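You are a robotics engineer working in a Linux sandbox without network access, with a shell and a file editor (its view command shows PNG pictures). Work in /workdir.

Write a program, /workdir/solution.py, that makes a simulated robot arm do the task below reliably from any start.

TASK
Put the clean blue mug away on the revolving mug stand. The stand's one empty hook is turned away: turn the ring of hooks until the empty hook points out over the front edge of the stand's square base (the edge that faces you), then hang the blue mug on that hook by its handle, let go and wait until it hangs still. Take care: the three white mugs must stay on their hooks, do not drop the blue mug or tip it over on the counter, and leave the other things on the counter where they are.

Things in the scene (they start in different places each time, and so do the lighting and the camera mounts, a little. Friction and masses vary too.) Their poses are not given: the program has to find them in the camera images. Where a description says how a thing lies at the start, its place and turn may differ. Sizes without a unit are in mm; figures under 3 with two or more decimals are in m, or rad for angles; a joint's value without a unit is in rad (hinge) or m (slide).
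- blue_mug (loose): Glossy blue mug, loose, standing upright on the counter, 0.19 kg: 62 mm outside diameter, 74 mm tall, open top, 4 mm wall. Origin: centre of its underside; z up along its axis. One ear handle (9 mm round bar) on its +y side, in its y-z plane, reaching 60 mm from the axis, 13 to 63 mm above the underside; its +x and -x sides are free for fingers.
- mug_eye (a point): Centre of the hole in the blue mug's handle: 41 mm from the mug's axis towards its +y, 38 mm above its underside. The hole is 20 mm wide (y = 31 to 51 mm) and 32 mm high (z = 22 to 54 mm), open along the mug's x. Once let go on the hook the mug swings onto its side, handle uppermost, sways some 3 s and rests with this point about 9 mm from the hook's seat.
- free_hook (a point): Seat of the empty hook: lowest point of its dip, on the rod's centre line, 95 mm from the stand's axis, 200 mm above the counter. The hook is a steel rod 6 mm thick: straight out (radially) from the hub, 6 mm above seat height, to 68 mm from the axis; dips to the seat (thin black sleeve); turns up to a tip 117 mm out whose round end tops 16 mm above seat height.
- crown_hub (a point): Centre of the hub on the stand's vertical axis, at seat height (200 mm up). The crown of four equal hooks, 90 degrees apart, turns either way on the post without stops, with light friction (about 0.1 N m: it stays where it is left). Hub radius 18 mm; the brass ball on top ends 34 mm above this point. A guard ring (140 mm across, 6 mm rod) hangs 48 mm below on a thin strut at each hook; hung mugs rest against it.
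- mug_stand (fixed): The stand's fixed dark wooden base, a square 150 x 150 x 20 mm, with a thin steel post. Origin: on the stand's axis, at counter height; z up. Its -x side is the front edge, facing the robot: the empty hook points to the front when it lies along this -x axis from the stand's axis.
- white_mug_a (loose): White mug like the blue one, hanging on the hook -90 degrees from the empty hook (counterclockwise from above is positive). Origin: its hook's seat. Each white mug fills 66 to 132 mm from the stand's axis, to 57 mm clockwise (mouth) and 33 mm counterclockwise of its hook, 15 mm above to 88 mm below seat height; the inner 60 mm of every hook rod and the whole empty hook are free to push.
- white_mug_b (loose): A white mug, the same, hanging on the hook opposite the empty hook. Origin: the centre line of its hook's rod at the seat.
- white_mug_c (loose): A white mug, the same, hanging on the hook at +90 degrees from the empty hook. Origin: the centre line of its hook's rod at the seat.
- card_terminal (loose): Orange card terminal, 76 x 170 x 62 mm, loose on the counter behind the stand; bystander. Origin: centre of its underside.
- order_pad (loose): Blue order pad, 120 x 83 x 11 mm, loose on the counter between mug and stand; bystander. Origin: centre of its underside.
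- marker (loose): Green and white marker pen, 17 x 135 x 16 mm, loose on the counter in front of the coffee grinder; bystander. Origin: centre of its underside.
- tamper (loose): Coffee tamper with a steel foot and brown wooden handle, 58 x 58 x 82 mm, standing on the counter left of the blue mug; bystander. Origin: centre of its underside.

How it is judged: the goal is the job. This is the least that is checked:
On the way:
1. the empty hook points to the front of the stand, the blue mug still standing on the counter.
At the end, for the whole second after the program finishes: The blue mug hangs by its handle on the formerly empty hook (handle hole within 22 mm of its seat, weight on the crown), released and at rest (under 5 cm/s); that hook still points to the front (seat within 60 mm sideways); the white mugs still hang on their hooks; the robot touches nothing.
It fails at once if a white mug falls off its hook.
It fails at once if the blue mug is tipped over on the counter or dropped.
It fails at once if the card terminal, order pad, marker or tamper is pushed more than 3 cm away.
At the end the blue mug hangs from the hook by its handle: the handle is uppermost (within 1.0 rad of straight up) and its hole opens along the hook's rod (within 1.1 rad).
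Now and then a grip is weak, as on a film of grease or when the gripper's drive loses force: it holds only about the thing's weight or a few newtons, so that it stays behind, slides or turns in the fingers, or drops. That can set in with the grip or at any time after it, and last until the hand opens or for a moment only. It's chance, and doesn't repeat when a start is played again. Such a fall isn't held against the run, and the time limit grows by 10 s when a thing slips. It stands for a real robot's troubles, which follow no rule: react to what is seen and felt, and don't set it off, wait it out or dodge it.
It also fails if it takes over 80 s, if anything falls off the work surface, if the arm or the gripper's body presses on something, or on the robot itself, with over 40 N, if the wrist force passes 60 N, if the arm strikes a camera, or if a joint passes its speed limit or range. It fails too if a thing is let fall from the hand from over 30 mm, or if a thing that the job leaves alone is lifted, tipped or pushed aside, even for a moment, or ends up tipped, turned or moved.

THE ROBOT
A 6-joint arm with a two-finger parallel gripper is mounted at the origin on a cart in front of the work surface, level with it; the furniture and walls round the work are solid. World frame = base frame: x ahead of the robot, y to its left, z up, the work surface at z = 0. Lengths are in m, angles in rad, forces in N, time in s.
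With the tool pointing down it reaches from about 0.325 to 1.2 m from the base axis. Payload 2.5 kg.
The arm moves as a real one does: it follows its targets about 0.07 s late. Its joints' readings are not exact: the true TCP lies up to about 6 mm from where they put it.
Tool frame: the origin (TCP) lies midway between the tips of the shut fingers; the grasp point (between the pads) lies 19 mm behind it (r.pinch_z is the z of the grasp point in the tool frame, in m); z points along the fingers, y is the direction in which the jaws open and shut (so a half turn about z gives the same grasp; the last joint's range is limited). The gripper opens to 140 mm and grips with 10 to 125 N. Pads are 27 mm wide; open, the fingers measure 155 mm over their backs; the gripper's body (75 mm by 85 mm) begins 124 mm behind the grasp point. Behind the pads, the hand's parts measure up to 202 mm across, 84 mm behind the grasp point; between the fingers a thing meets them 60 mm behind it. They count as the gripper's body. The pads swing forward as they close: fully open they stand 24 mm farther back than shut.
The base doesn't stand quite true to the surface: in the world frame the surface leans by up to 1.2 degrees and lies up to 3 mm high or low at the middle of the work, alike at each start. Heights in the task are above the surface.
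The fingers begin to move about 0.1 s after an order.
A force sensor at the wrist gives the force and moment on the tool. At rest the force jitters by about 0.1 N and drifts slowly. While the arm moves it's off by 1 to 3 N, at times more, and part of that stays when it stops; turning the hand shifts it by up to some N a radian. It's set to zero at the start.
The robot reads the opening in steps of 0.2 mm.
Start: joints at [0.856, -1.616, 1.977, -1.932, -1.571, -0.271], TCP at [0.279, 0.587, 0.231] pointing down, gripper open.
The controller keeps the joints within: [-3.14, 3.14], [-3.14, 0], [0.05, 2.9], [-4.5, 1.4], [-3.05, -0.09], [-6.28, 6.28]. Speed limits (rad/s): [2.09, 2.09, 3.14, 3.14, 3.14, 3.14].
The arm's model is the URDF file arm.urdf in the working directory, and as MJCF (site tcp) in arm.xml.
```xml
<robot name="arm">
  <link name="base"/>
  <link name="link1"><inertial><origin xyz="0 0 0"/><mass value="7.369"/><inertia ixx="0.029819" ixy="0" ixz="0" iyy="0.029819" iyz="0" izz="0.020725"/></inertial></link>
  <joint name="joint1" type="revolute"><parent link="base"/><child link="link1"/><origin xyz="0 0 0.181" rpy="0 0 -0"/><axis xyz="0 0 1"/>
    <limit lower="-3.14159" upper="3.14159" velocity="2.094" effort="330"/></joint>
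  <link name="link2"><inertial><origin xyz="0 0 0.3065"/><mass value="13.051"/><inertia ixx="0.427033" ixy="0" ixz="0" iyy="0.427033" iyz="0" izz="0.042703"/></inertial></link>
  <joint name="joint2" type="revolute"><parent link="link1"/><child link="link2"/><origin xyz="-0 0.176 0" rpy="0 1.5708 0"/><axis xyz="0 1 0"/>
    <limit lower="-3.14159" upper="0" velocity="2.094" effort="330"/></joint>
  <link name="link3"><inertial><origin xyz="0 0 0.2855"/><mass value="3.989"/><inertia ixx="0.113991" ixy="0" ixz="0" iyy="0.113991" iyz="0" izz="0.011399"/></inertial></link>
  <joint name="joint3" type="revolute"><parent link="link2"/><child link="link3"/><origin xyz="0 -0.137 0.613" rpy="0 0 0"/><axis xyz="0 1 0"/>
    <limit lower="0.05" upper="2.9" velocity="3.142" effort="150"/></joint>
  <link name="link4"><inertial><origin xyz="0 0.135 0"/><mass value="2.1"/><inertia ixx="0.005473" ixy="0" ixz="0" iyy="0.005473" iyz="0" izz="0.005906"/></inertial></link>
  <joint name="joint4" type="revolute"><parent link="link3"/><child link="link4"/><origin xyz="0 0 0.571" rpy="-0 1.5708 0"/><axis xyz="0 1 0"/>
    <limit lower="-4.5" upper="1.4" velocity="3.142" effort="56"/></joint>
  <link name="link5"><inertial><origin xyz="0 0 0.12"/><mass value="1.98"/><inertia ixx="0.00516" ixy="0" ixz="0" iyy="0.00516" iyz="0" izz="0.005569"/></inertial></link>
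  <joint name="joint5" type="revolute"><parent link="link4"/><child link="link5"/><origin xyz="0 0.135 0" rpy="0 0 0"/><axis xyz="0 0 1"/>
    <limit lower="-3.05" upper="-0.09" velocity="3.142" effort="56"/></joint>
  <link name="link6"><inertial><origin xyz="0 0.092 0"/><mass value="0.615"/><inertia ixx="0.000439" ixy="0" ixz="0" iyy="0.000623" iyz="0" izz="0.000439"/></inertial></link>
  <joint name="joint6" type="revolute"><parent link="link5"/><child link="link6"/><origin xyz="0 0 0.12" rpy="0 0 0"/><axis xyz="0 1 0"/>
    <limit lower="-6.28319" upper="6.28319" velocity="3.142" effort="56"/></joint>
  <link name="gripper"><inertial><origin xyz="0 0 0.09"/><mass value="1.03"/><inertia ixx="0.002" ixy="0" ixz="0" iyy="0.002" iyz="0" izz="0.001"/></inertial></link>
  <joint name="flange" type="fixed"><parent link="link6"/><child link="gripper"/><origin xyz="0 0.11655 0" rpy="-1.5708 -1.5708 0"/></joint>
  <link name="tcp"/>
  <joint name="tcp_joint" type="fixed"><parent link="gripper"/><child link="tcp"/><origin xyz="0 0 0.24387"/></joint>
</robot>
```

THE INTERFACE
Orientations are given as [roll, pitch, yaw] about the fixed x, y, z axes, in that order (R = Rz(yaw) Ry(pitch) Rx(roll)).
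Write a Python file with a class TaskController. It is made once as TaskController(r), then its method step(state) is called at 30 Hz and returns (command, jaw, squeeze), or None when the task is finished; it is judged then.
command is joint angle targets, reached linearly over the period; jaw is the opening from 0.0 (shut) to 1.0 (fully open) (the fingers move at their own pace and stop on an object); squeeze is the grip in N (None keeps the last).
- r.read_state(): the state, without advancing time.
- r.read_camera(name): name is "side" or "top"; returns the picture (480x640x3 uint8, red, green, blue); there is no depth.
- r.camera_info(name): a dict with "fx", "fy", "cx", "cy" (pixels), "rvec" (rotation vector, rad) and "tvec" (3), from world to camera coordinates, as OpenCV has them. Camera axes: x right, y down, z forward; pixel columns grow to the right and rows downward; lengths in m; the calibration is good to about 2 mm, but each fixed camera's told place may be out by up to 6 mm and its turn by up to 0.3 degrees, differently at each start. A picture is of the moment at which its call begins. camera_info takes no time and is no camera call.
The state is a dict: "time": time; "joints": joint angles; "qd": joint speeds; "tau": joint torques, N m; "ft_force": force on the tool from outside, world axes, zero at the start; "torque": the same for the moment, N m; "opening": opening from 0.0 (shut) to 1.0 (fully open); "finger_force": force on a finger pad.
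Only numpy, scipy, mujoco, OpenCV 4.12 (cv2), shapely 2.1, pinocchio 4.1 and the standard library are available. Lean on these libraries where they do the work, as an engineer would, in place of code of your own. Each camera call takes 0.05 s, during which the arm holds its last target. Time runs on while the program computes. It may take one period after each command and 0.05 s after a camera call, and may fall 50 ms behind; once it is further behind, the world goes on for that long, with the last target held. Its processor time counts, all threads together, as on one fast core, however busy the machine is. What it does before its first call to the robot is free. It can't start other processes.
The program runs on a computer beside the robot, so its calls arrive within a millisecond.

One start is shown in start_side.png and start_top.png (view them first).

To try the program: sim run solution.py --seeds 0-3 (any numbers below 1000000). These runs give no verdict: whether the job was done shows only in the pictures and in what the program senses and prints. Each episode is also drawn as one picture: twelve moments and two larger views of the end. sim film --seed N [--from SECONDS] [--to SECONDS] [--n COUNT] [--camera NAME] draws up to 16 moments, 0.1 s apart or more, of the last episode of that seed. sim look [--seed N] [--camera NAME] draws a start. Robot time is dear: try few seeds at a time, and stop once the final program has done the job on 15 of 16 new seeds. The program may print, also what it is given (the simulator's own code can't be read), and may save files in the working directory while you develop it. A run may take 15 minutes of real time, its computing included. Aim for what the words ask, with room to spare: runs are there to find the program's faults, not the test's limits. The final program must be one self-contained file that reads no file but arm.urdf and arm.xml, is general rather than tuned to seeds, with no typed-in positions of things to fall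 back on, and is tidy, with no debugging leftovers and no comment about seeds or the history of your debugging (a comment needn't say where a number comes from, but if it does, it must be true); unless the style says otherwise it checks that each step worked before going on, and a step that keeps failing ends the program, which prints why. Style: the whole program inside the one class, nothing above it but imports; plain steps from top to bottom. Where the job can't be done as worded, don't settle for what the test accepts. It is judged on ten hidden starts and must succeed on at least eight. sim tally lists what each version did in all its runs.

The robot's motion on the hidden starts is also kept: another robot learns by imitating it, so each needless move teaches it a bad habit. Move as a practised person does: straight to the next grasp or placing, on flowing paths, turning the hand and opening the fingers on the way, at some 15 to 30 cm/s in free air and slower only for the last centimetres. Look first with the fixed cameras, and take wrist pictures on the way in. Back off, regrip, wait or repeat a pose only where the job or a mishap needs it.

```bash
cd /workdir; ls -la; cat arm.xml; sim --help; nproc
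```

View /workdir/start_side.png

View /workdir/start_top.png

```text
total 1020
drwxr-xr-x  3 agent agent   4096 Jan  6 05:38 .
drwxr-xr-x 23 root  root    4096 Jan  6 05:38 ..
-rw-r--r--  1 agent agent   2862 Jan  1  1970 arm.urdf
-rw-r--r--  1 agent agent   1916 Jan  1  1970 arm.xml
drwxr-xr-x  2 agent agent   4096 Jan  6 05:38 pics
-rw-r--r--  1 agent agent 523566 Jan  1  1970 start_side.png
-rw-r--r--  1 agent agent 497251 Jan  1  1970 start_top.png
<mujoco model="arm">
  <compiler angle="radian" eulerseq="XYZ"/>
  <worldbody>
    <body name="link1" pos="0 0 0.181" euler="0 0 -0">
      <joint name="joint1" axis="0 0 1" range="-3.14159 3.14159" armature="7.39"/>
      <inertial pos="0 0 0" mass="7.369" fullinertia="0.029819 0.029819 0.020725 0 0 0"/>
      <body name="link2" pos="-0 0.176 0" euler="0 1.5708 0">
        <joint name="joint2" axis="0 1 0" range="-3.14159 0" armature="7.4"/>
        <inertial pos="0 0 0.3065" mass="13.051" fullinertia="0.427033 0.427033 0.042703 0 0 0"/>
        <body name="link3" pos="0 -0.137 0.613" euler="0 0 0">
          <joint name="joint3" axis="0 1 0" range="0.05 2.9" armature="2.78"/>
          <inertial pos="0 0 0.2855" mass="3.989" fullinertia="0.113991 0.113991 0.011399 0 0 0"/>
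          <body name="link4" pos="0 0 0.571" euler="-0 1.5708 0">
            <joint name="joint4" axis="0 1 0" range="-4.5 1.4" armature="0.849"/>
            <inertial pos="0 0.135 0" mass="2.1" fullinertia="0.005473 0.005473 0.005906 0 0 0"/>
            <body name="link5" pos="0 0.135 0" euler="0 0 0">
              <joint name="joint5" axis="0 0 1" range="-3.05 -0.09" armature="0.84"/>
              <inertial pos="0 0 0.12" mass="1.98" fullinertia="0.00516 0.00516 0.005569 0 0 0"/>
              <body name="link6" pos="0 0 0.12" euler="0 0 0">
                <joint name="joint6" axis="0 1 0" range="-6.28319 6.28319" armature="0.833"/>
                <inertial pos="0 0.092 0" mass="0.615" fullinertia="0.000439 0.000623 0.000439 0 0 0"/>
                <body name="gripper" pos="0 0.11655 0" euler="-1.5708 -1.5708 0">
                  <inertial pos="0 0 0.090" mass="1.03" diaginertia="0.002 0.002 0.001"/>
                  <site name="tcp" pos="0 0 0.24387"/>
                </body>
              </body>
            </body>
          </body>
        </body>
      </body>
    </body>
  </worldbody>
</mujoco>usage: sim [-h] {run,look,film,tally} ...

positional arguments:
  {run,look,film,tally}

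options:
  -h, --help            show this help message and exit
4
```

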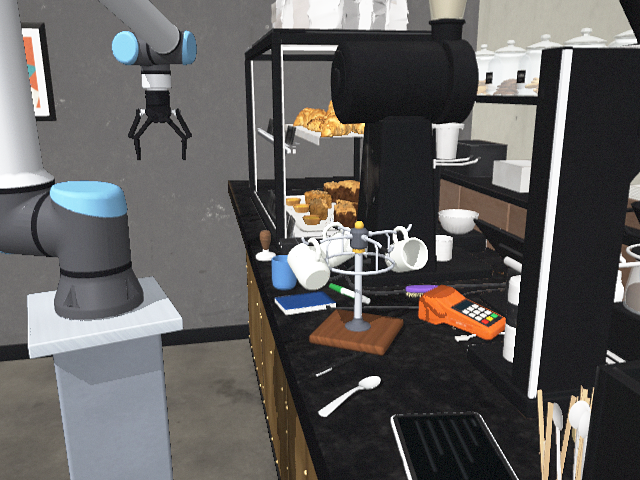

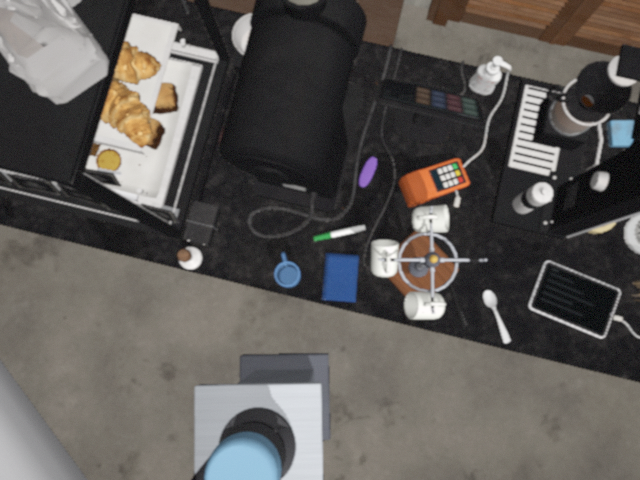

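```bash
cd /workdir; for c in run look film tally; do sim $c --help; done; ls pics; sim look --seed 1; sim tally; python3 -c "import mujoco,cv2,sys;print(mujoco.__version__,sys.version)"; python3 -c "import matplotlib"
```

```text
usage: sim run [-h] [--seeds SEEDS] [--film] program

positional arguments:
  program

options:
  -h, --help     show this help message and exit
  --seeds SEEDS
  --film
usage: sim look [-h] [--seed SEED] [--camera CAMERA]

options:
  -h, --help       show this help message and exit
  --seed SEED
  --camera CAMERA
usage: sim film [-h] [--seed SEED] [--from START] [--to STOP] [--n N]
                [--camera CAMERA]

options:
  -h, --help       show this help message and exit
  --seed SEED
  --from START
  --to STOP
  --n N
  --camera CAMERA
usage: sim tally [-h] [program]

positional arguments:
  program

options:
  -h, --help  show this help message and exit
picture: /workdir/pics/look_1.png
no runs yet
3.10.0 3.13.15 (main, Aug  5 2026, 12:25:43) [GCC 15.3.0]
Traceback (most recent call last):
  File "<string>", line 1, in <module>
    import matplotlib
ModuleNotFoundError: No module named 'matplotlib'
```

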